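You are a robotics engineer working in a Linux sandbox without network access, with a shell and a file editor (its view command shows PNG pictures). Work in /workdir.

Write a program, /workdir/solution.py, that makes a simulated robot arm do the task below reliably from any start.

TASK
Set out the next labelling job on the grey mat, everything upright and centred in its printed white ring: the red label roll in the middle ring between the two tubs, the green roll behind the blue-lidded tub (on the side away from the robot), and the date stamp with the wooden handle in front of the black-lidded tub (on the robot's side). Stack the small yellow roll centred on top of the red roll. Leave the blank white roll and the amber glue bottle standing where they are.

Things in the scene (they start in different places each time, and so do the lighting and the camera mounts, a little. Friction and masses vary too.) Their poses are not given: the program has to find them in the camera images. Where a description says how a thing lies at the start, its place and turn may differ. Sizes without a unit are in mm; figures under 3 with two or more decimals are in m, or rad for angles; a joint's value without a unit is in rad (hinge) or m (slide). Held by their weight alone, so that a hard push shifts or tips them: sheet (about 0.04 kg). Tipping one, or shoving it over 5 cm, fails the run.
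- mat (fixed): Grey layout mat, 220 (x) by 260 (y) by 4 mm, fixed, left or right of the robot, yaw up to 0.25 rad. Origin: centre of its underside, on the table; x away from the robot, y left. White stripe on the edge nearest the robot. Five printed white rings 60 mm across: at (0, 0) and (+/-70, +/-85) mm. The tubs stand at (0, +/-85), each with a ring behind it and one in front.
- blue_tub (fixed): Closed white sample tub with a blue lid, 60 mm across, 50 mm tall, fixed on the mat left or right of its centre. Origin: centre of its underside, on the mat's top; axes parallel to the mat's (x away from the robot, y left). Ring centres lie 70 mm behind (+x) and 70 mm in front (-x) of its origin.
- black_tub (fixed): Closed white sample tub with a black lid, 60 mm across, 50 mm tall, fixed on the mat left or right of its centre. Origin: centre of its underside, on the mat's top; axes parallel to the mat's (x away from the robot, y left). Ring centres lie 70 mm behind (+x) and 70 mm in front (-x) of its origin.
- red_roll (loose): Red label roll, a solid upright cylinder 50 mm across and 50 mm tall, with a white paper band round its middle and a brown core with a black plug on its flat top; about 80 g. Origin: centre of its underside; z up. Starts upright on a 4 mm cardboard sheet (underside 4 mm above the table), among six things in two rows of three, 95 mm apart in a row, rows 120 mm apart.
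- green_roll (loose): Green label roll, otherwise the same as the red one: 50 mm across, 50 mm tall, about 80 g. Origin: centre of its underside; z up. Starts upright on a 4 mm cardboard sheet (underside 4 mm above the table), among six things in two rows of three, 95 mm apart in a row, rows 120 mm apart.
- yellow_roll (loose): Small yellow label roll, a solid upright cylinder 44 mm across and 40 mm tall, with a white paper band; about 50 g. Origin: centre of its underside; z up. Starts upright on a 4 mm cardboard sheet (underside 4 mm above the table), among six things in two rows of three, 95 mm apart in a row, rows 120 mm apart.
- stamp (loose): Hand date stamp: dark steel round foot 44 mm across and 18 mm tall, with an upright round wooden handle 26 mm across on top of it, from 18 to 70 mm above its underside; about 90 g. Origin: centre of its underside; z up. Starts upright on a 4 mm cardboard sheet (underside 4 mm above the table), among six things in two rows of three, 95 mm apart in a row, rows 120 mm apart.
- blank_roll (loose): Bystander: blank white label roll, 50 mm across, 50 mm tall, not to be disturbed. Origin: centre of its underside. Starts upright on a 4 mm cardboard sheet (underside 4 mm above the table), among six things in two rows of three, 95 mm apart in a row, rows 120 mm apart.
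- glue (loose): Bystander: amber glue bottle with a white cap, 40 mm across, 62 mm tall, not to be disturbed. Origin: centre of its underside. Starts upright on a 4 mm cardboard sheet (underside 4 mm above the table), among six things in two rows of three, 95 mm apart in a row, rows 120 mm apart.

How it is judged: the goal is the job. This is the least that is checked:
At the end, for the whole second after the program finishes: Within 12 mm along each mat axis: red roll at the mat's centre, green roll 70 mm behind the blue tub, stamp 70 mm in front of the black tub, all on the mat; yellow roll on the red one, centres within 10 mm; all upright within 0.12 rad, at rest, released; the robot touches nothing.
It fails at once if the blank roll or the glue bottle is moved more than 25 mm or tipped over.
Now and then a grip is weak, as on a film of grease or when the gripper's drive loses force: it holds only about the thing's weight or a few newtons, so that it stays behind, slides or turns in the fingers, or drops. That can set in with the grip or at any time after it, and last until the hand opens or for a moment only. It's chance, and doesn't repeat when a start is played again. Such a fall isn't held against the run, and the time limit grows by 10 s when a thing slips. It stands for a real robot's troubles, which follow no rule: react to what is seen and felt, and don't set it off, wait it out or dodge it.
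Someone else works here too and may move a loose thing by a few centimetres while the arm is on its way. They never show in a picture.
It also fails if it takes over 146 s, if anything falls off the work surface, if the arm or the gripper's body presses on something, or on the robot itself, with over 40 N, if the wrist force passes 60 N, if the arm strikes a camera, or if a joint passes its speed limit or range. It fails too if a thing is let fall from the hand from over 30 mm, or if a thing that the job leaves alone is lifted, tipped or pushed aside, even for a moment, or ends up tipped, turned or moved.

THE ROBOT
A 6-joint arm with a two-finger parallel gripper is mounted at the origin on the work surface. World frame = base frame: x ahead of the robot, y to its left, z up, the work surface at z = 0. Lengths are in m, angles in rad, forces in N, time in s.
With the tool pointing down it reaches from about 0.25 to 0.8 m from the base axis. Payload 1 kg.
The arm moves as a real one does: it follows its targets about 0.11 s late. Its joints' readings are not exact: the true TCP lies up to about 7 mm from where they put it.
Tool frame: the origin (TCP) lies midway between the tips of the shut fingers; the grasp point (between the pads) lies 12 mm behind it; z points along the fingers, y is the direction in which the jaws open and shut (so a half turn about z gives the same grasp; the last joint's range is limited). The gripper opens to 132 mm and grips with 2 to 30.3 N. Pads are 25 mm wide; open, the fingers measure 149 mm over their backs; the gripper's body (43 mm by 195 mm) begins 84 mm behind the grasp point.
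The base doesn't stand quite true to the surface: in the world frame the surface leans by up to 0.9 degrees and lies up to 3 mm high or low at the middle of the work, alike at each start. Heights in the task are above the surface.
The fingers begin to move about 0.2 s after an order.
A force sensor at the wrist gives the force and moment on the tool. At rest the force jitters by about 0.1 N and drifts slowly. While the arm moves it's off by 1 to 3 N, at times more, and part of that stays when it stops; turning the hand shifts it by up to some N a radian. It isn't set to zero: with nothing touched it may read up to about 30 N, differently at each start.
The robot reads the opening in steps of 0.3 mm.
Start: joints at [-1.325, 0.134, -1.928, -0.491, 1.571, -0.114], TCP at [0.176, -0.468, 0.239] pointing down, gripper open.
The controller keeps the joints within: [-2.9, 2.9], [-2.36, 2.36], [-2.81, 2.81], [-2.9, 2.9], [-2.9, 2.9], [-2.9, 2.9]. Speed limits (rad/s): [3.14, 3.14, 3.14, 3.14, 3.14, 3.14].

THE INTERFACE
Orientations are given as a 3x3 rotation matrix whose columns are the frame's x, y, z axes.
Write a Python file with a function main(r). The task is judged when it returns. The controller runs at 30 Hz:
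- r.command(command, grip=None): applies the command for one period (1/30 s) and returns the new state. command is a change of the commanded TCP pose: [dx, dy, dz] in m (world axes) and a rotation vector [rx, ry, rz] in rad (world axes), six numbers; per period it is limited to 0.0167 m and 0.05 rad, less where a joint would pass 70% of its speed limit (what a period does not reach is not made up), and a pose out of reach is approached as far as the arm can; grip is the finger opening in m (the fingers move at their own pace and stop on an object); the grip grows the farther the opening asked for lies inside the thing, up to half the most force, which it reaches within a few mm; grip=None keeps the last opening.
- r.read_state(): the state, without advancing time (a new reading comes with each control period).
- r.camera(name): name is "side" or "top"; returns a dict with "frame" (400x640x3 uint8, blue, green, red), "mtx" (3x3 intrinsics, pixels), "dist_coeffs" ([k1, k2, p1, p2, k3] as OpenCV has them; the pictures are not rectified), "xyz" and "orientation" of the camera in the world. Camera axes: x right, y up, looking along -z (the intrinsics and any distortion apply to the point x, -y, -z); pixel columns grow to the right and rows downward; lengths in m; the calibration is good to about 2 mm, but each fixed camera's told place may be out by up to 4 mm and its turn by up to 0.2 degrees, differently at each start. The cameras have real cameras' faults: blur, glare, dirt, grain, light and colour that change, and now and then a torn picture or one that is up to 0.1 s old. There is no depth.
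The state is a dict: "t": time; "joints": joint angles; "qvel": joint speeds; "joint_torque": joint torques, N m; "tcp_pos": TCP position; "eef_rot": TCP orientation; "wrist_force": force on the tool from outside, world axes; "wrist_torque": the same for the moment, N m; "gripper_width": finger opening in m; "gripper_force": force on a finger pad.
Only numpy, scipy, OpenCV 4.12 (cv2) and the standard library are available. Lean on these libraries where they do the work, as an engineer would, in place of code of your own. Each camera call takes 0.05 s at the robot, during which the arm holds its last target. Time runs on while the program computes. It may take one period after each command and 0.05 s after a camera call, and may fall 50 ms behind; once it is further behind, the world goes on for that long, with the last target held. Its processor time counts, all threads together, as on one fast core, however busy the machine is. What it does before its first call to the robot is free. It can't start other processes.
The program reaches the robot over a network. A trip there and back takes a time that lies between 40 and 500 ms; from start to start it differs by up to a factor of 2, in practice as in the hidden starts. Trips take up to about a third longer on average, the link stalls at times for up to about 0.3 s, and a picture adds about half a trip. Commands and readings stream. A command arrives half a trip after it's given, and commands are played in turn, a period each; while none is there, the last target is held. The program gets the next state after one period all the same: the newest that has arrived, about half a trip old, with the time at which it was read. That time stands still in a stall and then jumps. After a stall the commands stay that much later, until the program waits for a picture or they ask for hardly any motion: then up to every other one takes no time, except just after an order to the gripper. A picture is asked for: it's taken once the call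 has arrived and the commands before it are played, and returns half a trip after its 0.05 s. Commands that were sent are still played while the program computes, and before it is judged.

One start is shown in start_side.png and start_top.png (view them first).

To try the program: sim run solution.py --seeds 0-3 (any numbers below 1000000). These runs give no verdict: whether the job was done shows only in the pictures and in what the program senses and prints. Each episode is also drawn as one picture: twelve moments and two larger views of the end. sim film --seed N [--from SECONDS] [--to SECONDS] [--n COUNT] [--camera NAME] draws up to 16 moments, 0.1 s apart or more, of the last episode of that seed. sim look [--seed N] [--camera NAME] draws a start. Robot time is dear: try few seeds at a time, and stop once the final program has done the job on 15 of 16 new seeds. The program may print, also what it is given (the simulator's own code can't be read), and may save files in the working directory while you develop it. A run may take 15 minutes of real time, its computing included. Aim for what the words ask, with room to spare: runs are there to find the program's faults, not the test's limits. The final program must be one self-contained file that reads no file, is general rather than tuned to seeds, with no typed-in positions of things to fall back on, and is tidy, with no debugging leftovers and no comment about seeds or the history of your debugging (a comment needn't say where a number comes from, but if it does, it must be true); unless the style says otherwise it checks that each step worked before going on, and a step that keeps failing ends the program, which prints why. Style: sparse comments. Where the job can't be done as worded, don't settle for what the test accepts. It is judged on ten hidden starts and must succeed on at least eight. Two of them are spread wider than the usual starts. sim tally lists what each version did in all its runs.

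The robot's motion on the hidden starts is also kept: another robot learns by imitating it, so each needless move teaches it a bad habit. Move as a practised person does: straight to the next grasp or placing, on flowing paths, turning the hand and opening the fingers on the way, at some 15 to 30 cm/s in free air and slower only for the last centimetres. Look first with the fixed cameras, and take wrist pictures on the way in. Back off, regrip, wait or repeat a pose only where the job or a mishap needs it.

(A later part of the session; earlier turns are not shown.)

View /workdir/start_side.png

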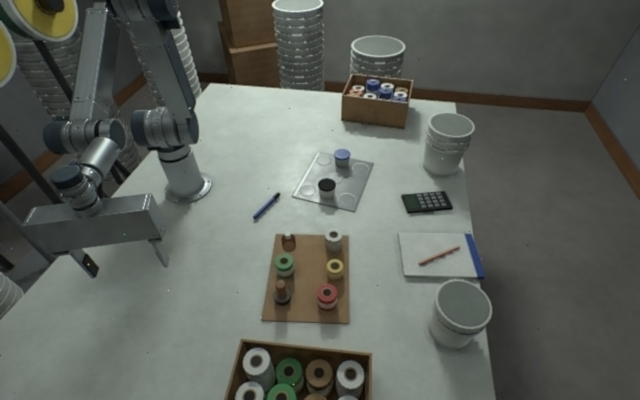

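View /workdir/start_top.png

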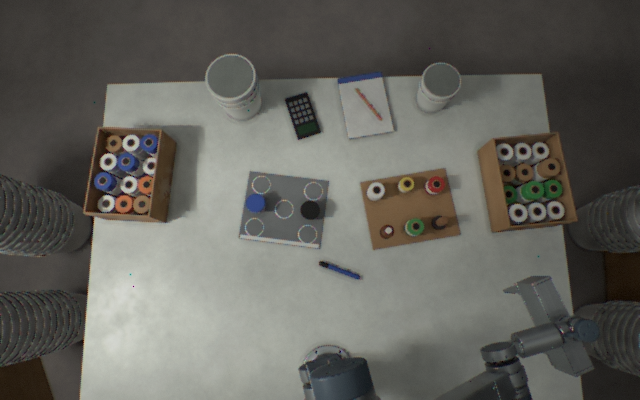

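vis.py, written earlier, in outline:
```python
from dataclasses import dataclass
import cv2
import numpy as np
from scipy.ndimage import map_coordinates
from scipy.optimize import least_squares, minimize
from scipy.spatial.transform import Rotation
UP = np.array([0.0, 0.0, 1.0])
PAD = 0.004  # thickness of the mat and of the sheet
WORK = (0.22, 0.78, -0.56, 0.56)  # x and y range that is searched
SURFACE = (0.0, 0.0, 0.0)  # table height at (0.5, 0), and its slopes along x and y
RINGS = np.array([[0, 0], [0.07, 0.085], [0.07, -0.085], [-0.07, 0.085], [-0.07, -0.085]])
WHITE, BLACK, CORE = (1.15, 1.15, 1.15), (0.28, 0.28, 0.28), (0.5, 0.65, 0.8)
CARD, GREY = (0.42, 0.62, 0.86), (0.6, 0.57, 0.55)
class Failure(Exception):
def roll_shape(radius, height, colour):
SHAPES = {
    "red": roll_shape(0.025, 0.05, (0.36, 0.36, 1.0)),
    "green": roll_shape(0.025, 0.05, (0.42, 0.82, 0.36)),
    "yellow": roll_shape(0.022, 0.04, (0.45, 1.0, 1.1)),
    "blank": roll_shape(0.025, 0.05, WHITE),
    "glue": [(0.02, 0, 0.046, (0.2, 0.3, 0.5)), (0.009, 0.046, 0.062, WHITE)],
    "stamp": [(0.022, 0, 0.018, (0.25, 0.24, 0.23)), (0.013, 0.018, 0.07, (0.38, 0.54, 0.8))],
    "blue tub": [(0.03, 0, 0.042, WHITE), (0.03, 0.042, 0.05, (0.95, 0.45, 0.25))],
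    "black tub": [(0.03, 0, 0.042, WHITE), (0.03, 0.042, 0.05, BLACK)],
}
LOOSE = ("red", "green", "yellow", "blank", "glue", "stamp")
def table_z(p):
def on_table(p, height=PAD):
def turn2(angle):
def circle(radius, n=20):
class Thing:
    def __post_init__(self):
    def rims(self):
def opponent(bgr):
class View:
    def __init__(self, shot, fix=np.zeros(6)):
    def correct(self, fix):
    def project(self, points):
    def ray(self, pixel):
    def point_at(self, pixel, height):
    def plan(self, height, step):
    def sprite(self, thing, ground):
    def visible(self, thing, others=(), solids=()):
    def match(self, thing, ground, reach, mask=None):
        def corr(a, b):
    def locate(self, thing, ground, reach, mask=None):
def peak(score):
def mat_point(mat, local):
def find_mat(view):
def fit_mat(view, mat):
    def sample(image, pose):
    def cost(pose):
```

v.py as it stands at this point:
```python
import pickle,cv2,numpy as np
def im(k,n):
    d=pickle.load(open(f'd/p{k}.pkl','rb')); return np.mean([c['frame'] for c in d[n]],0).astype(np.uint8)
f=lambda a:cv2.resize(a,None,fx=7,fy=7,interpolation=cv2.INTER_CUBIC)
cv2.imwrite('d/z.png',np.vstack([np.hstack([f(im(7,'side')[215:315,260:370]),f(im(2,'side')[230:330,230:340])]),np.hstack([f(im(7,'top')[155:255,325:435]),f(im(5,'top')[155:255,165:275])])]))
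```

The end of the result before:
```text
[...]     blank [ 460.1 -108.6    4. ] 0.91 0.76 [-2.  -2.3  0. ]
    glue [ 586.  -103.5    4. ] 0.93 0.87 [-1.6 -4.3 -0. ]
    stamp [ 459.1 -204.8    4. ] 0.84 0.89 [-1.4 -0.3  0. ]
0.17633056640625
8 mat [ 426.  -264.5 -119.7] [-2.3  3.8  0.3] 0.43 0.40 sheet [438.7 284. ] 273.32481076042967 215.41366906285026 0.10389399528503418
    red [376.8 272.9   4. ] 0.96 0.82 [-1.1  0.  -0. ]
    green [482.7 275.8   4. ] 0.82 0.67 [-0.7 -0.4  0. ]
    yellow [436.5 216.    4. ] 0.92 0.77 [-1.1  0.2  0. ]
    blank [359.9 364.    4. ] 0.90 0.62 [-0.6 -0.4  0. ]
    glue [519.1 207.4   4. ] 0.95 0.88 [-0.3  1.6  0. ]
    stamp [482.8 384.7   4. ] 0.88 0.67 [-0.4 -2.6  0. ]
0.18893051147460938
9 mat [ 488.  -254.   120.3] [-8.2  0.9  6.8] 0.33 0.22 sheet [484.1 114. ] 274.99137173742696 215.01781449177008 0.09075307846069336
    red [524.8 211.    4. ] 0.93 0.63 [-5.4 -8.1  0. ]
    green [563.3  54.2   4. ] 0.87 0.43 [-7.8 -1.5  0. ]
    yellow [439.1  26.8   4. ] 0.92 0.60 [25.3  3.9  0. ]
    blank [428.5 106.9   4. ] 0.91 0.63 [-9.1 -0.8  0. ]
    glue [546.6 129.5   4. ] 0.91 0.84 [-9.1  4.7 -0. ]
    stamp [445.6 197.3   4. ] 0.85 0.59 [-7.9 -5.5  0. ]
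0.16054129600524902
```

```bash
cd /workdir; cat > arm.py <<'E'
DT = 1 / 30
SPEED, ACCEL, TURN_RATE = 0.28, 0.8, 1.1


def pointing_down(jaw):
    """Tool orientation whose jaws open along the world heading jaw."""
    c, s = np.cos(jaw), np.sin(jaw)
    return np.array([[-s, c, 0], [c, s, 0], [0, 0, -1.0]])


def rounded(points, blend):
    """Closely spaced points along a polyline with its corners cut by arcs."""
    points = [p for i, p in enumerate(points) if i == 0 or np.linalg.norm(p - points[i - 1]) > 1e-4]
    out = [points[0]]
    u = np.linspace(0, 1, 25)[:, None]
    for i in range(1, len(points) - 1):
        a, b, c = points[i - 1:i + 2]
        share = (1.0 if i == 1 else 0.5, 1.0 if i == len(points) - 2 else 0.5)
        ends = [b + (p - b) * min(k, blend / np.linalg.norm(p - b)) for p, k in zip((a, c), share)]
        out.extend((1 - u) ** 2 * ends[0] + 2 * u * (1 - u) * b + u ** 2 * ends[1])
    out = np.array([*out, points[-1]])
    along = np.r_[0, np.cumsum(np.linalg.norm(np.diff(out, axis=0), axis=1))]
    even = np.linspace(0, along[-1], max(int(along[-1] / 0.001), 8))
    return np.array([np.interp(even, along, column) for column in out.T]).T
E
cat > exp_body.py <<'E'
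import pickle,os
LOG=[];SH=[]
class A:
    def __init__(s,r):
        s.r=r; s.s=r.read_state(); s.p=s.s['tcp_pos'].copy(); s.R=s.s['eef_rot'].copy(); s.tag=''
    def step(s,p,R,g=None):
        s.s=s.r.command(np.r_[p-s.p,Rotation.from_matrix(R@s.R.T).as_rotvec()],g); s.p=np.array(p);s.R=R
        LOG.append((s.tag,s.p.copy(),g,s.s))
    def go(s,p,R=None,g=None,v=0.2):
        p=np.array(p);R=s.R if R is None else R
        p0,R0=s.p.copy(),s.R; w=Rotation.from_matrix(R@R0.T).as_rotvec()
        n=int(max(np.linalg.norm(p-p0)/v*1.5,np.linalg.norm(w)*1.5,0.4)*30)
        for u in np.arange(1,n+1)/n:
            u=u*u*(3-2*u); s.step(p0+(p-p0)*u,Rotation.from_rotvec(w*u).as_matrix()@R0,g)
    def wait(s,n,g=None):
        for _ in range(n): s.step(s.p,s.R,g)
    def shot(s,tag):
        s.wait(6); SH.append((tag,s.r.camera('top'),s.r.camera('side'),s.r.read_state()))
    def touch(s):
        s.wait(8); f0=s.s['wrist_force'][2]
        while s.s['wrist_force'][2]-f0<3 and s.p[2]>-0.02: s.step(s.p-[0,0,0.0004],s.R)
        s.wait(8); print(s.tag,s.p.round(4),s.s['tcp_pos'].round(4),s.s['wrist_force'][2]-f0)
def main(r):
    a=A(r); a.shot('start')
    T=View(SH[0][1]); mat,_=fit_mat(T,find_mat(T)); c=find_sheet(T).mean(0)
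    p,_=T.locate(Thing('red',on_table(c)),CARD,0.17)
    R=pointing_down(np.pi)
    a.tag='go';a.go(p+[0,0,0.095],R,0.085); a.shot('hover')
    a.tag='down';a.go(p+[0,0,0.02],v=0.1); a.shot('down')
    a.tag='close';a.wait(30,0.04); a.shot('closed')
    a.tag='lift';a.go(p+[0,0,0.11]); a.shot('lift')
    q=mat_point(mat,(0,0))
    a.tag='carry';a.go(q+[0,0,0.11]);a.go(q+[0,0,0.035]); a.shot('above')
    a.tag='place';a.touch(); a.shot('placed')
    a.tag='open';a.wait(20,0.08); a.go(q+[0,0,0.11]); a.shot('released')
    for i,xy in enumerate([(0.28,np.sign(q[1])*0.36),mat_point(mat,(0.075,0))[:2],(0.28,-np.sign(q[1])*0.36),(0.67,-np.sign(q[1])*0.22)]):
        a.tag='move';a.go([*xy,0.11],g=0.0);a.go([*xy,0.022]);a.tag=f'touch{i}';a.touch();a.shot(a.tag);a.tag='up';a.go([*xy,0.11])
    k=0
    while os.path.exists(f'd/e{k}.pkl'): k+=1
    pickle.dump((LOG,SH),open(f'd/e{k}.pkl','wb'))
E
cat vis.py arm.py exp_body.py > exp.py; sim run exp.py --seeds 0-1
```

```text
seed 0: stopped at 23.93 s: the force at the wrist passed 60 N (23.93 s, 0.09 s of it while the program computed)
  peaks (forces smoothed over 0.04 s; joint_speed as a share of its limit): {'wrist_N': 60.93, 'joint_speed': 0.23}
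  printed:
    place [0.4646 0.2305 0.0174] [0.4661 0.2312 0.0208] 20.41545315510307
seed 1: stopped at 24.73 s: the force at the wrist passed 60 N (24.73 s, 0.07 s of it while the program computed)
  peaks (forces smoothed over 0.04 s; joint_speed as a share of its limit): {'wrist_N': 60.26, 'joint_speed': 0.25}
  printed:
    place [ 0.4477 -0.2535  0.0238] [ 0.4491 -0.255   0.027 ] 18.051892458743275
seed 0 drawn, picture: /workdir/pics/film_12_0.png
seed 1 drawn, picture: /workdir/pics/film_12_1.png
2 run
```

View /workdir/pics/film_12_0.png

```bash
cd /workdir; python3 - <<'E'
s=open('exp_body.py').read()
s=s.replace("s.step(s.p-[0,0,0.0004],s.R)\n        s.wait(8); print(s.tag,s.p.round(4),s.s['tcp_pos'].round(4),s.s['wrist_force'][2]-f0)",
"s.step(s.p-[0,0,0.00012],s.R)\n        print(s.tag,s.p.round(4),s.s['tcp_pos'].round(4),s.s['wrist_force'][2]-f0); s.step(s.p+[0,0,0.001],s.R)")
s=s.replace("<3 and","<1.5 and").replace("[*xy,0.022]","[*xy,0.016]").replace("q+[0,0,0.035]","q+[0,0,0.03]")
s=s.replace("    k=0\n    while os.path.exists(f'd/e{k}.pkl'): k+=1\n","    k=int(abs(q[0])*1000)\n")
open('exp_body.py','w').write(s)
E
cat vis.py arm.py exp_body.py > exp.py; sim run exp.py --seeds 0-1; ls d
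```

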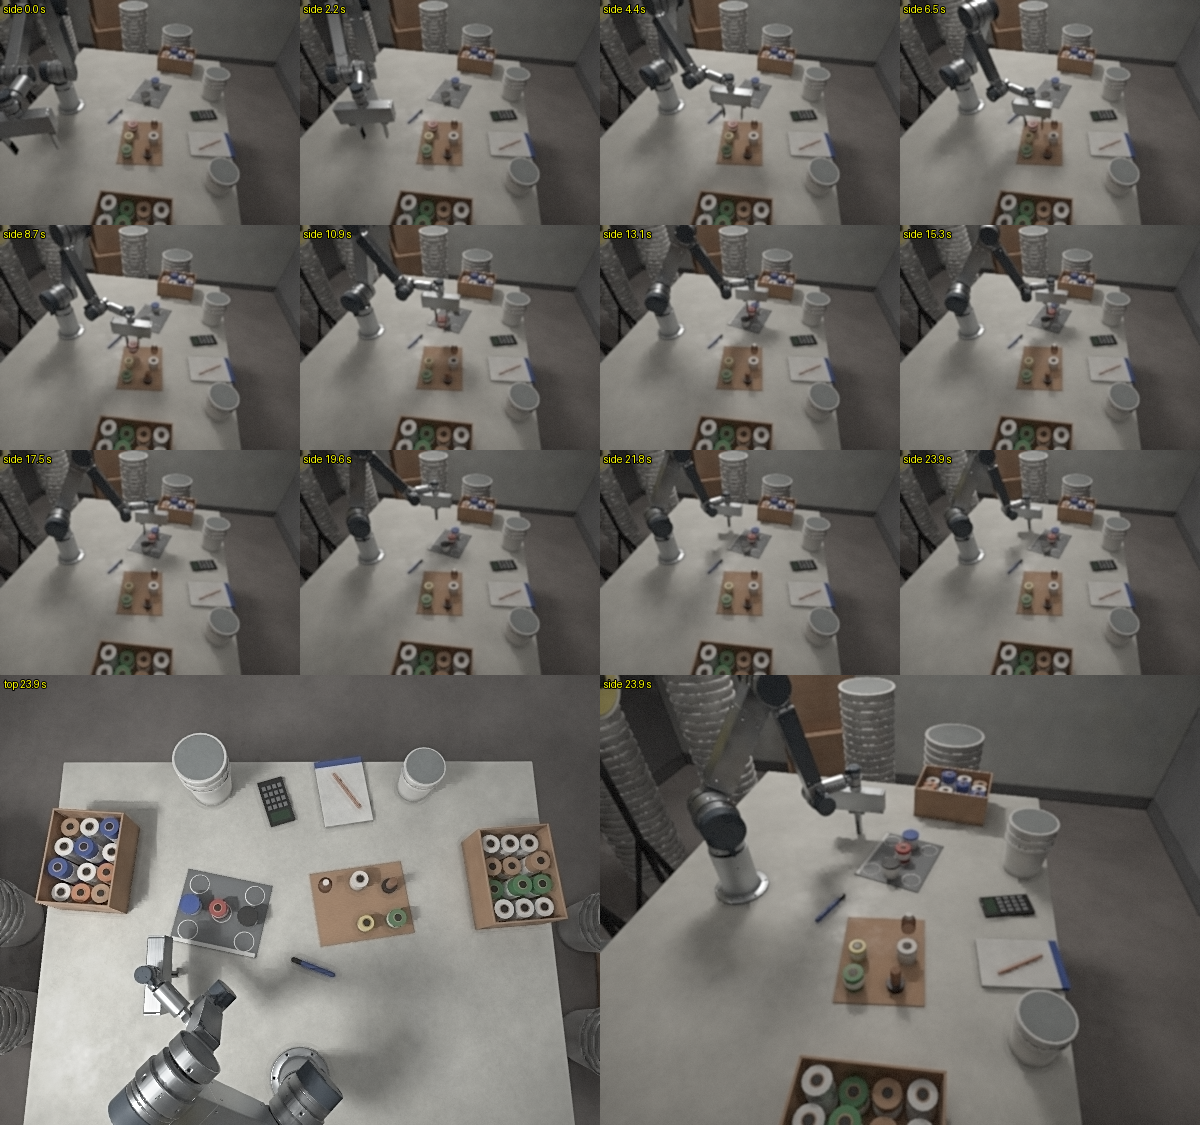

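```text
seed 0: ran (67.71 s, 0.14 s of it while the program computed)
  peaks (forces smoothed over 0.04 s; joint_speed as a share of its limit): {'wrist_N': 36.81, 'joint_speed': 0.23}
  printed:
    place [0.4646 0.2305 0.0197] [0.4643 0.2304 0.021 ] 1.6461279871301322
    touch0 [ 0.28    0.36   -0.0087] [ 0.28    0.3598 -0.0066] 2.494471974831315
    touch1 [ 0.5379  0.2146 -0.0046] [ 0.5381  0.2141 -0.0032] 2.4992997083569453
    touch2 [ 0.28   -0.36   -0.0026] [ 0.2799 -0.3603 -0.001 ] 3.0696825736722637
    touch3 [ 0.67   -0.22   -0.0066] [ 0.6701 -0.2201 -0.0052] 1.8990142472192257
seed 1: ran (67.23 s, 0.07 s of it while the program computed)
  peaks (forces smoothed over 0.04 s; joint_speed as a share of its limit): {'wrist_N': 29.66, 'joint_speed': 0.25}
  printed:
    place [ 0.4477 -0.2535  0.0258] [ 0.4476 -0.2539  0.0273] 1.7515777350084554
    touch0 [ 0.28   -0.36   -0.0027] [ 0.2801 -0.3602 -0.001 ] 5.157827687280734
    touch1 [ 0.5212 -0.2387 -0.0009] [ 5.214e-01 -2.387e-01  4.000e-04] 4.906267334016117
    touch2 [ 0.28    0.36   -0.0081] [ 0.2799  0.3599 -0.0066] 3.9250230551450436
    touch3 [ 0.67    0.22   -0.0103] [ 0.6701  0.2197 -0.0087] 3.3730067373467145
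seed 0 drawn, picture: /workdir/pics/film_14_0.png
seed 1 drawn, picture: /workdir/pics/film_14_1.png
2 run
S.png
T.png
e447.pkl
e464.pkl
p0.pkl
p1.pkl
p2.pkl
p3.pkl
p4.pkl
p5.pkl
p6.pkl
p7.pkl
p8.pkl
p9.pkl
rows.pkl
z.png
```

```bash
cd /workdir; cat > v.py <<'E'
from vis import *
import pickle
rows=[]
for f in ('e447','e464'):
    LOG,SH=pickle.load(open(f'd/{f}.pkl','rb'))
    for ci in (1,2):
        row=[]
        for sh in SH:
            if sh[0] not in('hover','closed','above','released','touch1'): continue
            V=View(sh[ci]); u,v=V.project(sh[3]['tcp_pos']); 
            im=cv2.getRectSubPix(sh[ci]['frame'],(90,90),(u,v-5)); im=cv2.resize(im,None,fx=4,fy=4,interpolation=cv2.INTER_CUBIC)
            cv2.circle(im,(180,200),2,(0,255,255),-1); row.append(im)
        rows.append(np.hstack(row))
cv2.imwrite('d/z.png',np.vstack(rows))
np.set_printoptions(precision=2,suppress=True,linewidth=200)
LOG,SH=pickle.load(open(f'd/e464.pkl','rb'))
for i,(tag,p,g,s) in enumerate(LOG):
    if tag in('close','open') and i%1==0 or tag in('down','lift','carry','place','go') and i%4==0: print(tag,'%.2f'%s['t'],p*1000,(s['tcp_pos']-p)*1000,g,'%.4f %.1f'%(s['gripper_width'],s['gripper_force']),s['wrist_force'],s['wrist_torque']*100)
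E
python3 v.py
```

View /workdir/d/z.png

```text
go 0.77 [ 176.62 -466.88  237.69] [-0.64 -0.94  0.41] 0.085 0.1318 0.0 [ 2.98  5.78 -9.83] [20.1  -1.52  5.98]
go 0.92 [ 179.41 -463.03  236.17] [-3.43 -4.79  1.93] 0.085 0.1318 0.0 [ 3.14  5.99 -9.72] [20.15 -0.63  5.1 ]
go 1.05 [ 184.22 -456.38  233.54] [ -8.   -11.54   5.4 ] 0.085 0.1310 0.0 [ 2.75  5.73 -9.95] [19.46  0.82  5.58]
go 1.18 [ 190.89 -447.18  229.9 ] [-11.51 -17.4    8.54] 0.085 0.1056 0.0 [ 3.06  5.44 -9.65] [19.07 -0.2   5.55]
go 1.31 [ 199.21 -435.69  225.36] [-14.86 -21.03   9.11] 0.085 0.0870 0.0 [ 2.24  5.97 -9.85] [19.35  1.32  5.76]
go 1.43 [ 209.01 -422.17  220.02] [-18.01 -25.4   10.67] 0.085 0.0852 0.0 [ 3.08  5.33 -9.86] [18.75  0.19  5.65]
go 1.58 [ 220.1  -406.86  213.97] [-19.43 -27.37  11.38] 0.085 0.0849 0.0 [ 2.96  6.19 -9.53] [19.45 -0.53  5.92]
go 1.71 [ 232.3  -390.03  207.32] [-22.3  -31.29  12.91] 0.085 0.0849 0.0 [ 3.24  5.93 -9.82] [18.74 -0.13  5.43]
go 1.85 [ 245.42 -371.92  200.16] [-23.54 -33.02  13.63] 0.085 0.0849 0.0 [  3.39   5.8  -10.08] [18.95 -0.29  6.08]
go 1.98 [ 259.28 -352.79  192.6 ] [-25.9  -36.27  14.93] 0.085 0.0849 0.0 [ 3.    5.32 -9.77] [20.64 -0.24  5.54]
go 2.11 [ 273.69 -332.9   184.74] [-27.18 -38.01  15.64] 0.085 0.0849 0.0 [ 2.93  5.93 -9.68] [20.41  0.23  6.1 ]
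go 2.24 [ 288.47 -312.5   176.68] [-28.08 -39.24  16.16] 0.085 0.0849 0.0 [ 3.18  5.38 -9.58] [20.22 -1.04  5.9 ]
go 2.37 [ 303.43 -291.84  168.52] [-29.55 -41.24  16.98] 0.085 0.0849 0.0 [  2.63   5.86 -10.26] [19.93 -0.68  5.96]
go 2.52 [ 318.4  -271.19  160.36] [-27.76 -39.12  17.7 ] 0.085 0.0849 0.0 [  2.72   5.56 -10.08] [20.17 -0.86  5.88]
go 2.64 [ 333.18 -250.79  152.3 ] [-28.26 -40.42  19.51] 0.085 0.0849 0.0 [ 3.16  5.78 -9.96] [21.61 -1.11  6.  ]
go 2.77 [ 347.59 -230.9   144.44] [-27.71 -39.62  19.15] 0.085 0.0849 0.0 [  3.68   6.08 -10.74] [22.15 -0.65  6.66]
go 2.91 [ 361.45 -211.77  136.88] [-26.77 -38.35  18.63] 0.085 0.0849 0.0 [ 3.54  5.37 -9.93] [21.79 -0.71  6.79]
go 3.05 [ 374.57 -193.66  129.72] [-24.57 -35.35  17.46] 0.085 0.0849 0.0 [ 3.23  5.26 -9.27] [22.13 -1.43  6.18]
go 3.18 [ 386.77 -176.82  123.07] [-22.95 -33.12  16.6 ] 0.085 0.0849 0.0 [  3.16   5.49 -10.14] [22.11 -1.19  5.66]
go 3.32 [ 397.86 -161.52  117.02] [-21.31 -30.17  15.26] 0.085 0.0849 0.0 [ 3.8   4.82 -9.89] [22.08 -1.32  6.56]
go 3.45 [ 407.66 -147.99  111.68] [-20.75 -25.89  12.53] 0.085 0.0849 0.0 [ 3.08  5.81 -9.33] [22.9  -1.12  5.56]
go 3.58 [ 415.98 -136.5   107.14] [-19.   -21.8   10.44] 0.085 0.0849 0.0 [ 3.31  5.64 -9.87] [22.19 -1.35  6.67]
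go 3.71 [ 422.64 -127.31  103.5 ] [-16.46 -18.59   9.31] 0.085 0.0849 0.0 [ 3.29  5.36 -9.9 ] [22.32 -2.07  6.95]
go 3.85 [ 427.46 -120.66  100.87] [-12.63 -13.24   7.21] 0.085 0.0849 0.0 [ 3.55  5.76 -9.7 ] [22.46 -0.92  6.22]
go 3.98 [ 430.25 -116.81   99.35] [-8.15 -8.86  5.1 ] 0.085 0.0849 0.0 [ 3.14  5.87 -9.54] [22.93 -2.85  6.98]
go 4.08 [ 430.9  -115.91   99.  ] [-4.63 -5.22  3.14] None 0.0849 0.0 [ 3.48  5.49 -9.83] [23.16 -3.03  6.25]
go 4.24 [ 430.9  -115.91   99.  ] [-0.98 -0.89  0.91] None 0.0849 0.0 [ 3.47  5.74 -9.57] [23.28 -3.08  6.44]
down 4.82 [ 430.9  -115.91   97.25] [ 0.02 -0.29  2.27] None 0.0849 0.0 [ 3.34  5.74 -9.98] [22.16 -2.12  6.64]
down 4.97 [ 430.9  -115.91   90.31] [ 0.17 -0.35  9.11] None 0.0849 0.0 [ 3.39  5.73 -9.63] [22.32 -0.49  6.49]
down 5.10 [ 430.9  -115.91   79.56] [ 1.51 -0.9  17.49] None 0.0849 0.0 [ 2.97  5.74 -9.92] [22.63 -1.22  6.65]
down 5.22 [ 430.9  -115.91   66.6 ] [ 2.83 -1.45 23.56] None 0.0849 0.0 [ 3.89  5.3  -9.4 ] [22.11 -2.84  7.12]
down 5.36 [ 430.9  -115.91   53.04] [ 1.47 -0.89 24.51] None 0.0849 0.0 [ 3.2   5.93 -9.44] [22.97 -0.75  6.28]
down 5.49 [ 430.9  -115.91   40.49] [ 1.4  -0.86 23.73] None 0.0849 0.0 [ 3.33  5.43 -9.34] [22.54 -1.98  6.55]
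down 5.62 [ 430.9  -115.91   30.54] [ 1.28 -0.81 20.1 ] None 0.0849 0.0 [ 3.03  5.99 -9.73] [22.85 -1.52  6.15]
down 5.74 [ 430.9  -115.91   24.79] [ 1.13 -0.75 15.01] None 0.0849 0.0 [ 3.7   5.52 -9.39] [21.77 -2.1   6.07]
down 5.90 [ 430.9  -115.91   24.  ] [ 0.46 -0.48  4.7 ] None 0.0849 0.0 [ 3.38  5.31 -9.66] [22.01 -2.12  6.76]
down 6.02 [ 430.9  -115.91   24.  ] [ 0.09 -0.33  0.82] None 0.0849 0.0 [ 3.28  5.97 -9.96] [22.59 -2.38  6.66]
close 6.53 [ 430.9  -115.91   24.  ] [ 0.12 -0.18  0.49] 0.04 0.0849 0.0 [ 3.31  5.73 -9.69] [23.03 -1.94  6.69]
close 6.56 [ 430.9  -115.91   24.  ] [ 0.12 -0.13  0.49] 0.04 0.0849 0.0 [ 3.31  5.63 -9.98] [22.43 -1.84  6.65]
close 6.59 [ 430.9  -115.91   24.  ] [ 0.13 -0.09  0.48] 0.04 0.0849 0.0 [ 3.36  5.94 -9.94] [22.63 -1.72  6.93]
close 6.63 [ 430.9  -115.91   24.  ] [ 0.13 -0.05  0.48] 0.04 0.0849 0.0 [ 3.28  5.96 -9.74] [22.68 -2.74  6.41]
close 6.66 [ 430.9  -115.91   24.  ] [ 0.13 -0.04  0.48] 0.04 0.0849 0.0 [ 3.34  5.94 -9.74] [23.07 -1.8   6.9 ]
close 6.70 [ 430.9  -115.91   24.  ] [ 0.13 -0.03  0.48] 0.04 0.0849 0.0 [ 3.36  5.85 -9.81] [23.24 -2.34  6.49]
close 6.73 [ 430.9  -115.91   24.  ] [ 0.13 -0.03  0.48] 0.04 0.0849 0.0 [ 3.48  5.78 -9.67] [23.27 -1.88  6.61]
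close 6.76 [ 430.9  -115.91   24.  ] [ 0.13 -0.03  0.47] 0.04 0.0849 0.0 [ 3.33  5.85 -9.69] [22.65 -1.6   6.77]
close 6.78 [ 430.9  -115.91   24.  ] [ 0.13 -0.02  0.47] 0.04 0.0849 0.0 [ 3.28  5.97 -9.74] [22.64 -1.81  6.9 ]
close 6.82 [ 430.9  -115.91   24.  ] [ 0.13 -0.02  0.47] 0.04 0.0849 0.0 [ 3.47  5.9  -9.93] [22.75 -1.36  6.25]
close 6.85 [ 430.9  -115.91   24.  ] [ 0.12 -0.02  0.47] 0.04 0.0823 0.0 [ 3.49  5.81 -9.7 ] [22.59 -1.48  7.46]
close 6.90 [ 430.9  -115.91   24.  ] [ 0.12 -0.02  0.47] 0.04 0.0736 0.0 [ 3.17  5.68 -9.64] [22.35 -1.41  6.71]
close 6.93 [ 430.9  -115.91   24.  ] [ 0.12 -0.02  0.47] 0.04 0.0663 0.0 [ 3.4   5.87 -9.73] [22.35 -1.17  6.2 ]
close 6.97 [ 430.9  -115.91   24.  ] [ 0.05 -0.05  0.44] 0.04 0.0587 0.0 [ 2.66  5.64 -9.68] [20.8   2.25  6.5 ]
close 6.99 [ 430.9  -115.91   24.  ] [ 0.05 -0.04  0.45] 0.04 0.0529 0.1 [ 3.34  5.85 -9.74] [22.12  2.07  6.29]
close 7.02 [ 430.9  -115.91   24.  ] [ 0.07 -0.05  0.46] 0.04 0.0498 15.1 [  3.48   5.33 -10.87] [16.98 -0.48  7.07]
close 7.07 [ 430.9  -115.91   24.  ] [ 0.05 -0.04  0.44] 0.04 0.0498 15.1 [  3.44   5.76 -10.14] [21.83 -2.1   6.98]
close 7.09 [ 430.9  -115.91   24.  ] [ 0.05 -0.04  0.44] 0.04 0.0498 15.1 [  3.28   5.88 -10.26] [22.47 -2.16  6.94]
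close 7.12 [ 430.9  -115.91   24.  ] [ 0.05 -0.04  0.44] 0.04 0.0498 15.1 [  3.38   5.57 -10.2 ] [22.2  -1.88  6.78]
close 7.17 [ 430.9  -115.91   24.  ] [ 0.05 -0.04  0.44] 0.04 0.0498 15.1 [  3.43   5.79 -10.12] [21.77 -2.96  6.29]
close 7.20 [ 430.9  -115.91   24.  ] [ 0.05 -0.04  0.44] 0.04 0.0498 15.1 [  3.44   5.89 -10.25] [22.36 -2.45  7.25]
close 7.23 [ 430.9  -115.91   24.  ] [ 0.05 -0.04  0.44] 0.04 0.0498 15.1 [  3.47   5.79 -10.1 ] [21.57 -2.86  6.39]
close 7.27 [ 430.9  -115.91   24.  ] [ 0.05 -0.04  0.44] 0.04 0.0498 15.1 [  3.16   5.8  -10.22] [22.37 -2.65  7.08]
close 7.30 [ 430.9  -115.91   24.  ] [ 0.05 -0.04  0.44] 0.04 0.0498 15.1 [  3.46   5.84 -10.15] [22.13 -2.27  7.1 ]
close 7.33 [ 430.9  -115.91   24.  ] [ 0.05 -0.04  0.44] 0.04 0.0498 15.1 [  3.33   5.89 -10.27] [22.52 -2.02  6.83]
close 7.37 [ 430.9  -115.91   24.  ] [ 0.05 -0.04  0.44] 0.04 0.0498 15.1 [  3.34   5.92 -10.25] [21.31 -2.76  6.48]
close 7.39 [ 430.9  -115.91   24.  ] [ 0.05 -0.04  0.44] 0.04 0.0498 15.1 [  3.39   5.76 -10.1 ] [21.57 -2.61  6.75]
close 7.43 [ 430.9  -115.91   24.  ] [ 0.05 -0.04  0.44] 0.04 0.0498 15.1 [  3.46   5.77 -10.09] [21.34 -2.7   5.78]
close 7.44 [ 430.9  -115.91   24.  ] [ 0.05 -0.04  0.44] 0.04 0.0498 15.1 [  3.32   5.78 -10.19] [22.18 -2.54  6.43]
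close 7.48 [ 430.9  -115.91   24.  ] [ 0.05 -0.04  0.44] 0.04 0.0498 15.1 [  3.52   5.88 -10.18] [21.91 -2.55  6.3 ]
close 7.53 [ 430.9  -115.91   24.  ] [ 0.05 -0.04  0.44] None 0.0498 15.1 [  3.4    5.81 -10.18] [21.56 -2.42  6.96]
close 7.57 [ 430.9  -115.91   24.  ] [ 0.05 -0.04  0.44] None 0.0498 15.1 [  3.43   5.75 -10.06] [21.9  -2.28  6.38]
close 7.60 [ 430.9  -115.91   24.  ] [ 0.05 -0.04  0.44] None 0.0498 15.1 [  3.36   5.72 -10.09] [21.37 -2.2   5.68]
close 7.62 [ 430.9  -115.91   24.  ] [ 0.05 -0.04  0.44] None 0.0498 15.1 [  3.38   5.84 -10.02] [21.48 -2.66  7.05]
close 7.65 [ 430.9  -115.91   24.  ] [ 0.05 -0.04  0.44] None 0.0498 15.1 [  3.44   5.69 -10.05] [21.65 -2.26  6.47]
close 7.70 [ 430.9  -115.91   24.  ] [ 0.05 -0.04  0.44] None 0.0498 15.1 [  3.38   5.7  -10.07] [21.09 -3.02  6.57]
lift 8.28 [ 430.9  -115.91   33.36] [ 0.05 -0.04 -8.92] None 0.0498 15.1 [  3.36   5.77 -10.24] [22.34 -3.03  6.47]
lift 8.43 [ 430.9  -115.91   55.68] [ -0.5    0.18 -30.92] None 0.0498 15.1 [  3.61   5.55 -11.15] [22.28 -3.96  6.88]
lift 8.56 [ 430.9  -115.91   82.32] [ -1.81   0.72 -45.37] None 0.0498 15.1 [  3.52   5.39 -11.03] [22.66 -3.02  5.94]
lift 8.70 [ 430.9  -115.91  104.64] [ -3.4    1.38 -42.64] None 0.0498 15.1 [  3.15   5.28 -10.61] [23.1  -1.06  6.35]
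lift 8.82 [ 430.9  -115.91  114.  ] [ -3.29   1.33 -27.59] None 0.0498 15.1 [  3.26   5.98 -11.23] [22.3  -2.45  6.62]
lift 8.97 [ 430.9  -115.91  114.  ] [-2.05  0.83 -6.81] None 0.0498 15.1 [ 2.97  5.1  -9.3 ] [21.55 -1.81  6.32]
carry 9.57 [ 430.96 -115.24  114.  ] [-0.26 -0.61 -0.03] None 0.0498 15.1 [  3.37   5.67 -10.69] [21.94 -0.87  6.1 ]
carry 9.69 [ 431.46 -110.08  114.  ] [-0.62 -5.83  0.26] None 0.0498 15.1 [  3.42   5.82 -10.62] [21.49 -1.57  5.9 ]
carry 9.83 [ 432.42 -100.29  114.  ] [ -1.17 -14.54   0.61] None 0.0498 15.1 [  3.22   5.39 -10.45] [19.03 -0.8   5.97]
carry 9.97 [433.77 -86.44 114.  ] [ -0.58 -22.08   1.61] None 0.0498 15.1 [  2.66   5.58 -10.66] [19.66 -0.77  5.92]
carry 10.10 [435.45 -69.09 114.  ] [ -1.25 -28.79   1.6 ] None 0.0498 15.1 [  3.7    5.48 -10.43] [19.84 -2.19  6.29]
carry 10.24 [437.43 -48.79 114.  ] [ -2.66 -32.61   0.8 ] None 0.0498 15.1 [  2.63   6.05 -10.24] [20.54 -2.11  6.85]
carry 10.38 [439.64 -26.11 114.  ] [ -3.24 -36.8    0.67] None 0.0498 15.1 [  3.33   5.31 -10.76] [21.04 -0.87  6.47]
carry 10.48 [442.02  -1.6  114.  ] [ -3.97 -44.37   0.69] None 0.0498 15.1 [  3.77   5.48 -10.41] [20.91 -1.52  5.74]
carry 10.64 [444.53  24.16 114.  ] [ -4.47 -42.63   0.7 ] None 0.0498 15.1 [  3.7    4.51 -10.58] [20.87 -3.11  6.23]
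carry 10.76 [447.11  50.62 114.  ] [ -6.27 -47.22   0.98] None 0.0498 15.1 [  2.58   5.02 -10.04] [22.24  0.95  5.85]
carry 10.91 [449.69  77.23 114.  ] [ -5.52 -44.76   2.23] None 0.0498 15.1 [  4.16   5.18 -10.64] [21.57 -1.55  6.14]
carry 11.03 [452.24 103.41 114.  ] [ -5.71 -46.13   2.21] None 0.0498 15.1 [  3.53   5.12 -10.31] [21.64 -0.35  6.81]
carry 11.16 [454.7  128.62 114.  ] [ -5.8  -46.5    2.22] None 0.0498 15.1 [  2.68   6.21 -10.91] [21.9  -1.05  6.67]
carry 11.30 [457.   152.28 114.  ] [ -5.46 -42.58   2.26] None 0.0498 15.1 [  2.93   5.22 -10.2 ] [21.71 -1.84  5.73]
carry 11.42 [459.1  173.84 114.  ] [ -5.47 -42.33   2.29] None 0.0498 15.1 [  3.27   4.87 -11.41] [21.88 -1.31  6.05]
carry 11.57 [460.94 192.74 114.  ] [ -4.8  -35.02   2.32] None 0.0498 15.1 [  3.07   5.96 -10.61] [22.79 -0.91  6.57]
carry 11.71 [462.46 208.41 114.  ] [ -4.17 -28.52   2.28] None 0.0498 15.1 [  3.13   5.58 -10.21] [22.78 -0.71  6.3 ]
carry 11.82 [463.62 220.3  114.  ] [ -3.12 -24.54   1.77] None 0.0498 15.1 [  2.87   5.61 -10.22] [22.94 -2.75  6.07]
carry 11.97 [464.35 227.84 114.  ] [ -1.76 -15.62   0.95] None 0.0498 15.1 [  3.61   5.41 -10.8 ] [23.2  -2.37  6.78]
carry 12.11 [464.61 230.48 114.  ] [-0.83 -7.9   0.63] None 0.0498 15.1 [  3.5    5.8  -10.51] [23.8  -1.97  5.67]
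carry 12.24 [464.61 230.48 103.9 ] [-0.19 -2.07 10.62] None 0.0498 15.1 [  3.39   6.12 -10.72] [23.95 -1.21  6.23]
carry 12.38 [464.61 230.48  80.64] [-0.04 -0.44 32.41] None 0.0498 15.1 [  2.59   5.81 -10.9 ] [20.56  4.09  6.24]
carry 12.51 [464.61 230.48  54.74] [ 3.58  0.89 47.57] None 0.0498 15.1 [ 3.39  6.7  -9.94] [22.44 -3.79  6.01]
carry 12.64 [464.61 230.48  36.74] [ 2.83  0.62 40.21] None 0.0498 15.1 [  2.92   6.05 -10.19] [22.16 -0.31  6.66]
carry 12.77 [464.61 230.48  34.  ] [ 1.95  0.29 18.61] None 0.0498 15.1 [  3.     5.69 -10.82] [22.32 -2.01  6.95]
carry 12.90 [464.61 230.48  34.  ] [ 1.   -0.06  2.35] None 0.0498 15.1 [  3.29   5.84 -11.55] [21.31 -2.16  6.07]
place 13.50 [464.61 230.48  34.  ] [ 0.04 -0.35  0.09] None 0.0498 15.1 [  3.32   5.67 -10.52] [21.23 -1.36  6.63]
place 13.64 [464.61 230.48  34.  ] [-0.02 -0.37  0.05] None 0.0498 15.1 [  3.35   5.56 -10.65] [21.25 -1.87  6.2 ]
place 13.76 [464.61 230.48  33.52] [-0.05 -0.38  0.52] None 0.0498 15.1 [  3.25   5.69 -10.51] [21.46 -1.75  6.23]
place 13.91 [464.61 230.48  33.04] [ 0.01 -0.36  1.05] None 0.0498 15.1 [  3.26   5.66 -10.3 ] [21.29 -1.58  5.77]
place 14.04 [464.61 230.48  32.56] [ 0.26 -0.27  1.72] None 0.0498 15.1 [  3.2    5.9  -10.47] [21.44 -1.4   6.27]
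place 14.17 [464.61 230.48  32.08] [ 0.51 -0.17  2.39] None 0.0498 15.1 [  3.21   5.93 -10.38] [20.96 -1.76  6.57]
place 14.32 [464.61 230.48  31.6 ] [ 0.81 -0.06  3.1 ] None 0.0498 15.1 [  3.09   5.81 -10.26] [21.38 -1.16  6.3 ]
place 14.44 [464.61 230.48  31.12] [0.52 0.09 2.69] None 0.0498 15.1 [  3.35   5.81 -10.68] [21.49 -1.21  6.74]
place 14.57 [464.61 230.48  30.64] [0.2  0.02 1.98] None 0.0498 15.1 [  3.32   5.55 -10.3 ] [21.08 -1.58  6.76]
place 14.72 [464.61 230.48  30.16] [ 0.05 -0.04  1.53] None 0.0498 15.1 [  3.33   5.54 -10.48] [21.   -1.02  6.45]
place 14.84 [464.61 230.48  29.68] [-0.   -0.06  1.45] None 0.0498 15.1 [  3.23   5.62 -10.64] [21.2  -1.61  6.71]
place 14.98 [464.61 230.48  29.2 ] [-0.03 -0.07  1.35] None 0.0498 15.1 [  3.21   5.78 -10.62] [21.67 -1.39  6.74]
place 15.10 [464.61 230.48  28.72] [-0.05 -0.07  1.39] None 0.0498 15.1 [  3.45   5.91 -10.43] [21.37 -1.07  6.24]
place 15.24 [464.61 230.48  28.24] [-0.07 -0.08  1.34] None 0.0498 15.1 [  3.49   5.82 -10.53] [21.1  -1.55  5.71]
place 15.38 [464.61 230.48  27.76] [-0.08 -0.08  1.32] None 0.0498 15.1 [  3.37   5.64 -10.53] [21.41 -1.61  6.01]
place 15.50 [464.61 230.48  27.28] [-0.09 -0.09  1.34] None 0.0498 15.1 [  3.41   5.49 -10.55] [21.23 -0.96  6.55]
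place 15.64 [464.61 230.48  26.8 ] [-0.11 -0.1   1.3 ] None 0.0498 15.1 [  3.42   5.53 -10.55] [21.31 -1.8   6.22]
place 15.78 [464.61 230.48  26.32] [-0.12 -0.1   1.26] None 0.0498 15.1 [  3.6    5.78 -10.55] [21.9  -2.12  5.94]
place 15.92 [464.61 230.48  25.84] [-0.16 -0.06  1.25] None 0.0498 15.1 [  3.33   5.67 -10.6 ] [21.99 -1.12  6.53]
place 16.05 [464.61 230.48  25.36] [-0.18 -0.07  1.24] None 0.0498 15.1 [  3.21   5.72 -10.59] [21.88 -1.89  6.14]
place 16.18 [464.61 230.48  24.88] [-0.19 -0.07  1.26] None 0.0498 15.1 [  3.26   5.79 -10.44] [22.35 -2.03  6.46]
place 16.31 [464.61 230.48  24.4 ] [-0.21 -0.08  1.25] None 0.0498 15.1 [  3.27   5.51 -10.46] [21.16 -1.24  6.06]
place 16.40 [464.61 230.48  23.92] [-0.23 -0.08  1.39] None 0.0498 15.1 [  3.07   5.65 -10.53] [20.77 -1.5   6.86]
place 16.57 [464.61 230.48  23.44] [-0.26 -0.1   1.23] None 0.0498 15.1 [  3.28   5.83 -10.58] [22.15 -2.26  6.12]
place 16.70 [464.61 230.48  22.96] [-0.26 -0.1   1.34] None 0.0498 15.1 [  3.27   5.84 -10.56] [21.72 -2.06  6.04]
place 16.84 [464.61 230.48  22.48] [-0.29 -0.11  1.3 ] None 0.0498 15.1 [  3.54   5.87 -10.66] [22.09 -1.33  6.62]
place 16.97 [464.61 230.48  22.  ] [-0.32 -0.12  1.31] None 0.0498 15.1 [  3.24   5.61 -10.63] [21.56 -1.93  6.43]
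place 17.10 [464.61 230.48  21.52] [-0.34 -0.13  1.29] None 0.0498 15.1 [  3.52   5.93 -10.39] [22.31 -2.18  6.69]
place 17.25 [464.61 230.48  21.04] [-0.37 -0.14  1.21] None 0.0498 15.1 [  3.03   5.86 -10.49] [21.43 -1.6   6.3 ]
place 17.38 [464.61 230.48  20.56] [-0.4  -0.15  1.2 ] None 0.0498 15.1 [  3.51   5.61 -10.52] [21.03 -1.59  5.99]
place 17.52 [464.61 230.48  20.08] [-0.43 -0.16  1.18] None 0.0498 15.1 [  3.28   5.73 -10.59] [20.79 -2.36  6.45]
place 17.64 [464.61 230.48  20.72] [-0.28 -0.09  0.3 ] None 0.0498 15.1 [ 2.92  5.8  -8.36] [19.65 10.55  5.38]
place 17.77 [464.61 230.48  20.72] [-0.04 -0.01  0.25] None 0.0498 15.2 [ 1.66  5.16 -4.36] [ 7.06 40.04  5.92]
open 18.34 [464.61 230.48  20.72] [0.06 0.03 0.25] 0.08 0.0498 15.2 [ 1.66  5.08 -3.31] [ 6.83 46.01  5.81]
open 18.38 [464.61 230.48  20.72] [0.06 0.03 0.25] 0.08 0.0498 15.2 [ 1.5   5.34 -3.18] [ 7.12 46.58  6.69]
open 18.38 [464.61 230.48  20.72] [0.06 0.03 0.25] 0.08 0.0498 15.2 [ 1.5   5.34 -3.18] [ 7.12 46.58  6.69]
open 18.38 [464.61 230.48  20.72] [0.06 0.03 0.25] 0.08 0.0498 15.2 [ 1.5   5.34 -3.18] [ 7.12 46.58  6.69]
open 18.48 [464.61 230.48  20.72] [0.06 0.03 0.25] 0.08 0.0498 15.2 [ 1.68  5.17 -3.2 ] [ 6.41 46.37  6.13]
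open 18.50 [464.61 230.48  20.72] [0.06 0.03 0.25] 0.08 0.0498 15.2 [ 1.54  5.03 -3.16] [ 6.19 45.85  5.75]
open 18.54 [464.61 230.48  20.72] [0.06 0.03 0.25] 0.08 0.0498 15.2 [ 1.66  5.21 -3.24] [ 6.45 46.27  6.12]
open 18.57 [464.61 230.48  20.72] [0.06 0.03 0.25] 0.08 0.0498 15.2 [ 1.58  5.26 -3.18] [ 6.69 45.61  6.01]
open 18.60 [464.61 230.48  20.72] [0.06 0.03 0.25] 0.08 0.0498 15.2 [ 1.43  5.2  -3.04] [ 7.65 46.19  6.19]
open 18.64 [464.61 230.48  20.72] [-0.   -0.01  0.15] 0.08 0.0506 0.0 [ 3.61  6.   -9.54] [23.16 -5.63  5.83]
open 18.68 [464.61 230.48  20.72] [-0.03 -0.01  0.13] 0.08 0.0550 0.0 [ 3.54  5.97 -9.71] [23.36 -3.28  5.81]
open 18.71 [464.61 230.48  20.72] [-0.1  -0.03  0.07] 0.08 0.0610 0.0 [  3.05   5.92 -10.06] [21.61  0.73  6.71]
open 18.75 [464.61 230.48  20.72] [-0.11 -0.04  0.08] 0.08 0.0702 0.0 [ 3.41  5.81 -9.59] [22.96 -2.53  6.93]
open 18.78 [464.61 230.48  20.72] [-0.21 -0.08  0.  ] 0.08 0.0752 0.0 [ 3.21  5.9  -9.76] [21.47 -1.19  6.58]
open 18.80 [464.61 230.48  20.72] [-0.23 -0.09 -0.02] 0.08 0.0765 0.0 [ 3.3   5.88 -9.94] [21.39 -2.09  6.29]
open 18.83 [464.61 230.48  20.72] [-0.31 -0.12 -0.08] 0.08 0.0783 0.0 [ 3.1   5.94 -9.8 ] [21.6  -1.45  6.04]
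open 18.87 [464.61 230.48  20.72] [-0.36 -0.14 -0.12] 0.08 0.0791 0.0 [ 3.31  5.82 -9.84] [20.71 -1.42  6.67]
open 18.90 [464.61 230.48  20.72] [-0.4  -0.15 -0.15] 0.08 0.0796 0.0 [ 3.3   5.71 -9.93] [21.36 -2.15  6.02]
open 18.95 [464.61 230.48  20.72] [-0.46 -0.17 -0.2 ] 0.08 0.0799 0.0 [ 3.35  5.79 -9.93] [21.12 -2.32  6.5 ]
open 18.98 [464.61 230.48  20.72] [-0.5  -0.18 -0.22] 0.08 0.0799 0.0 [ 3.37  5.64 -9.93] [22.12 -1.3   6.3 ]
open 19.01 [464.61 230.48  21.4 ] [-0.52 -0.19 -0.91] None 0.0799 0.0 [  3.22   5.7  -10.03] [21.61 -1.77  6.  ]
open 19.04 [464.61 230.48  23.33] [-0.54 -0.2  -2.87] None 0.0799 0.0 [ 3.2   5.64 -9.94] [21.43 -1.72  6.39]
open 19.07 [464.61 230.48  26.39] [-0.56 -0.21 -5.94] None 0.0799 0.0 [ 3.35  5.46 -9.87] [21.78 -1.56  5.93]
open 19.08 [464.61 230.48  30.42] [-0.57 -0.21 -9.98] None 0.0799 0.0 [ 3.22  5.73 -9.84] [21.71 -2.25  5.85]
open 19.13 [464.61 230.48  35.3 ] [ -0.53  -0.2  -14.84] None 0.0799 0.0 [ 3.4   5.62 -9.85] [21.23 -1.65  6.25]
open 19.18 [464.61 230.48  40.87] [ -0.44  -0.16 -20.36] None 0.0799 0.0 [ 3.37  5.88 -9.71] [21.95 -2.28  6.15]
open 19.22 [464.61 230.48  47.  ] [ -0.75  -0.28 -26.64] None 0.0799 0.0 [  3.32   5.9  -10.09] [21.45 -2.93  6.83]
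open 19.24 [464.61 230.48  53.55] [ -1.11  -0.41 -32.95] None 0.0799 0.0 [  2.92   5.92 -10.49] [22.39 -1.71  6.91]
open 19.27 [464.61 230.48  60.39] [ -1.46  -0.54 -38.49] None 0.0799 0.0 [  2.85   5.72 -10.92] [22.44 -1.36  6.13]
open 19.29 [464.61 230.48  67.36] [ -1.54  -0.57 -44.3 ] None 0.0799 0.0 [  2.9    5.52 -11.06] [21.64 -1.48  7.22]
open 19.32 [464.61 230.48  74.33] [ -1.55  -0.57 -48.89] None 0.0799 0.0 [  3.07   5.47 -11.05] [22.18 -1.04  6.52]
open 19.38 [464.61 230.48  81.17] [ -1.28  -0.47 -47.68] None 0.0799 0.0 [  3.06   5.55 -10.99] [22.25 -2.69  6.17]
open 19.41 [464.61 230.48  87.72] [ -1.21  -0.45 -48.62] None 0.0799 0.0 [  3.27   5.68 -10.63] [22.3  -2.58  5.96]
open 19.45 [464.61 230.48  93.85] [ -1.27  -0.47 -47.08] None 0.0799 0.0 [  2.77   6.25 -10.02] [21.58 -2.4   5.93]
open 19.48 [464.61 230.48  99.43] [ -1.25  -0.46 -47.71] None 0.0799 0.0 [  2.84   5.53 -10.51] [22.16 -2.52  6.52]
open 19.50 [464.61 230.48 104.3 ] [ -1.18  -0.43 -47.46] None 0.0799 0.0 [ 3.36  5.88 -9.97] [22.46 -2.41  6.19]
open 19.55 [464.61 230.48 108.33] [ -0.91  -0.34 -40.9 ] None 0.0799 0.0 [  3.32   5.55 -10.43] [22.59 -2.1   6.75]
open 19.58 [464.61 230.48 111.39] [ -0.7   -0.26 -36.85] None 0.0799 0.0 [  3.77   5.86 -10.03] [22.25 -2.87  6.34]
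open 19.61 [464.61 230.48 113.32] [ -0.54  -0.2  -33.56] None 0.0799 0.0 [  3.61   6.31 -10.38] [22.23 -2.42  6.38]
open 19.65 [464.61 230.48 114.  ] [ -0.28  -0.1  -25.88] None 0.0799 0.0 [ 3.35  6.25 -9.41] [22.88 -1.89  6.01]
open 19.67 [464.61 230.48 114.  ] [ -0.18  -0.06 -22.71] None 0.0799 0.0 [  3.15   6.16 -10.13] [22.26 -1.85  6.56]
open 19.72 [464.61 230.48 114.  ] [  0.11   0.04 -14.07] None 0.0799 0.0 [ 2.85  5.63 -9.21] [21.7  -2.17  7.28]
open 19.75 [464.61 230.48 114.  ] [ 0.3   0.11 -9.18] None 0.0799 0.0 [ 2.89  5.53 -9.18] [22.11 -1.54  5.97]
open 19.78 [464.61 230.48 114.  ] [ 0.49  0.18 -5.16] None 0.0799 0.0 [ 3.5   5.79 -9.21] [21.26 -1.34  6.21]
open 19.81 [464.61 230.48 114.  ] [ 0.63  0.23 -2.8 ] None 0.0799 0.0 [ 3.49  5.66 -9.28] [20.95 -1.55  6.48]
open 19.84 [464.61 230.48 114.  ] [ 0.76  0.28 -0.65] None 0.0799 0.0 [ 3.19  5.63 -9.38] [21.58 -1.17  6.29]
```

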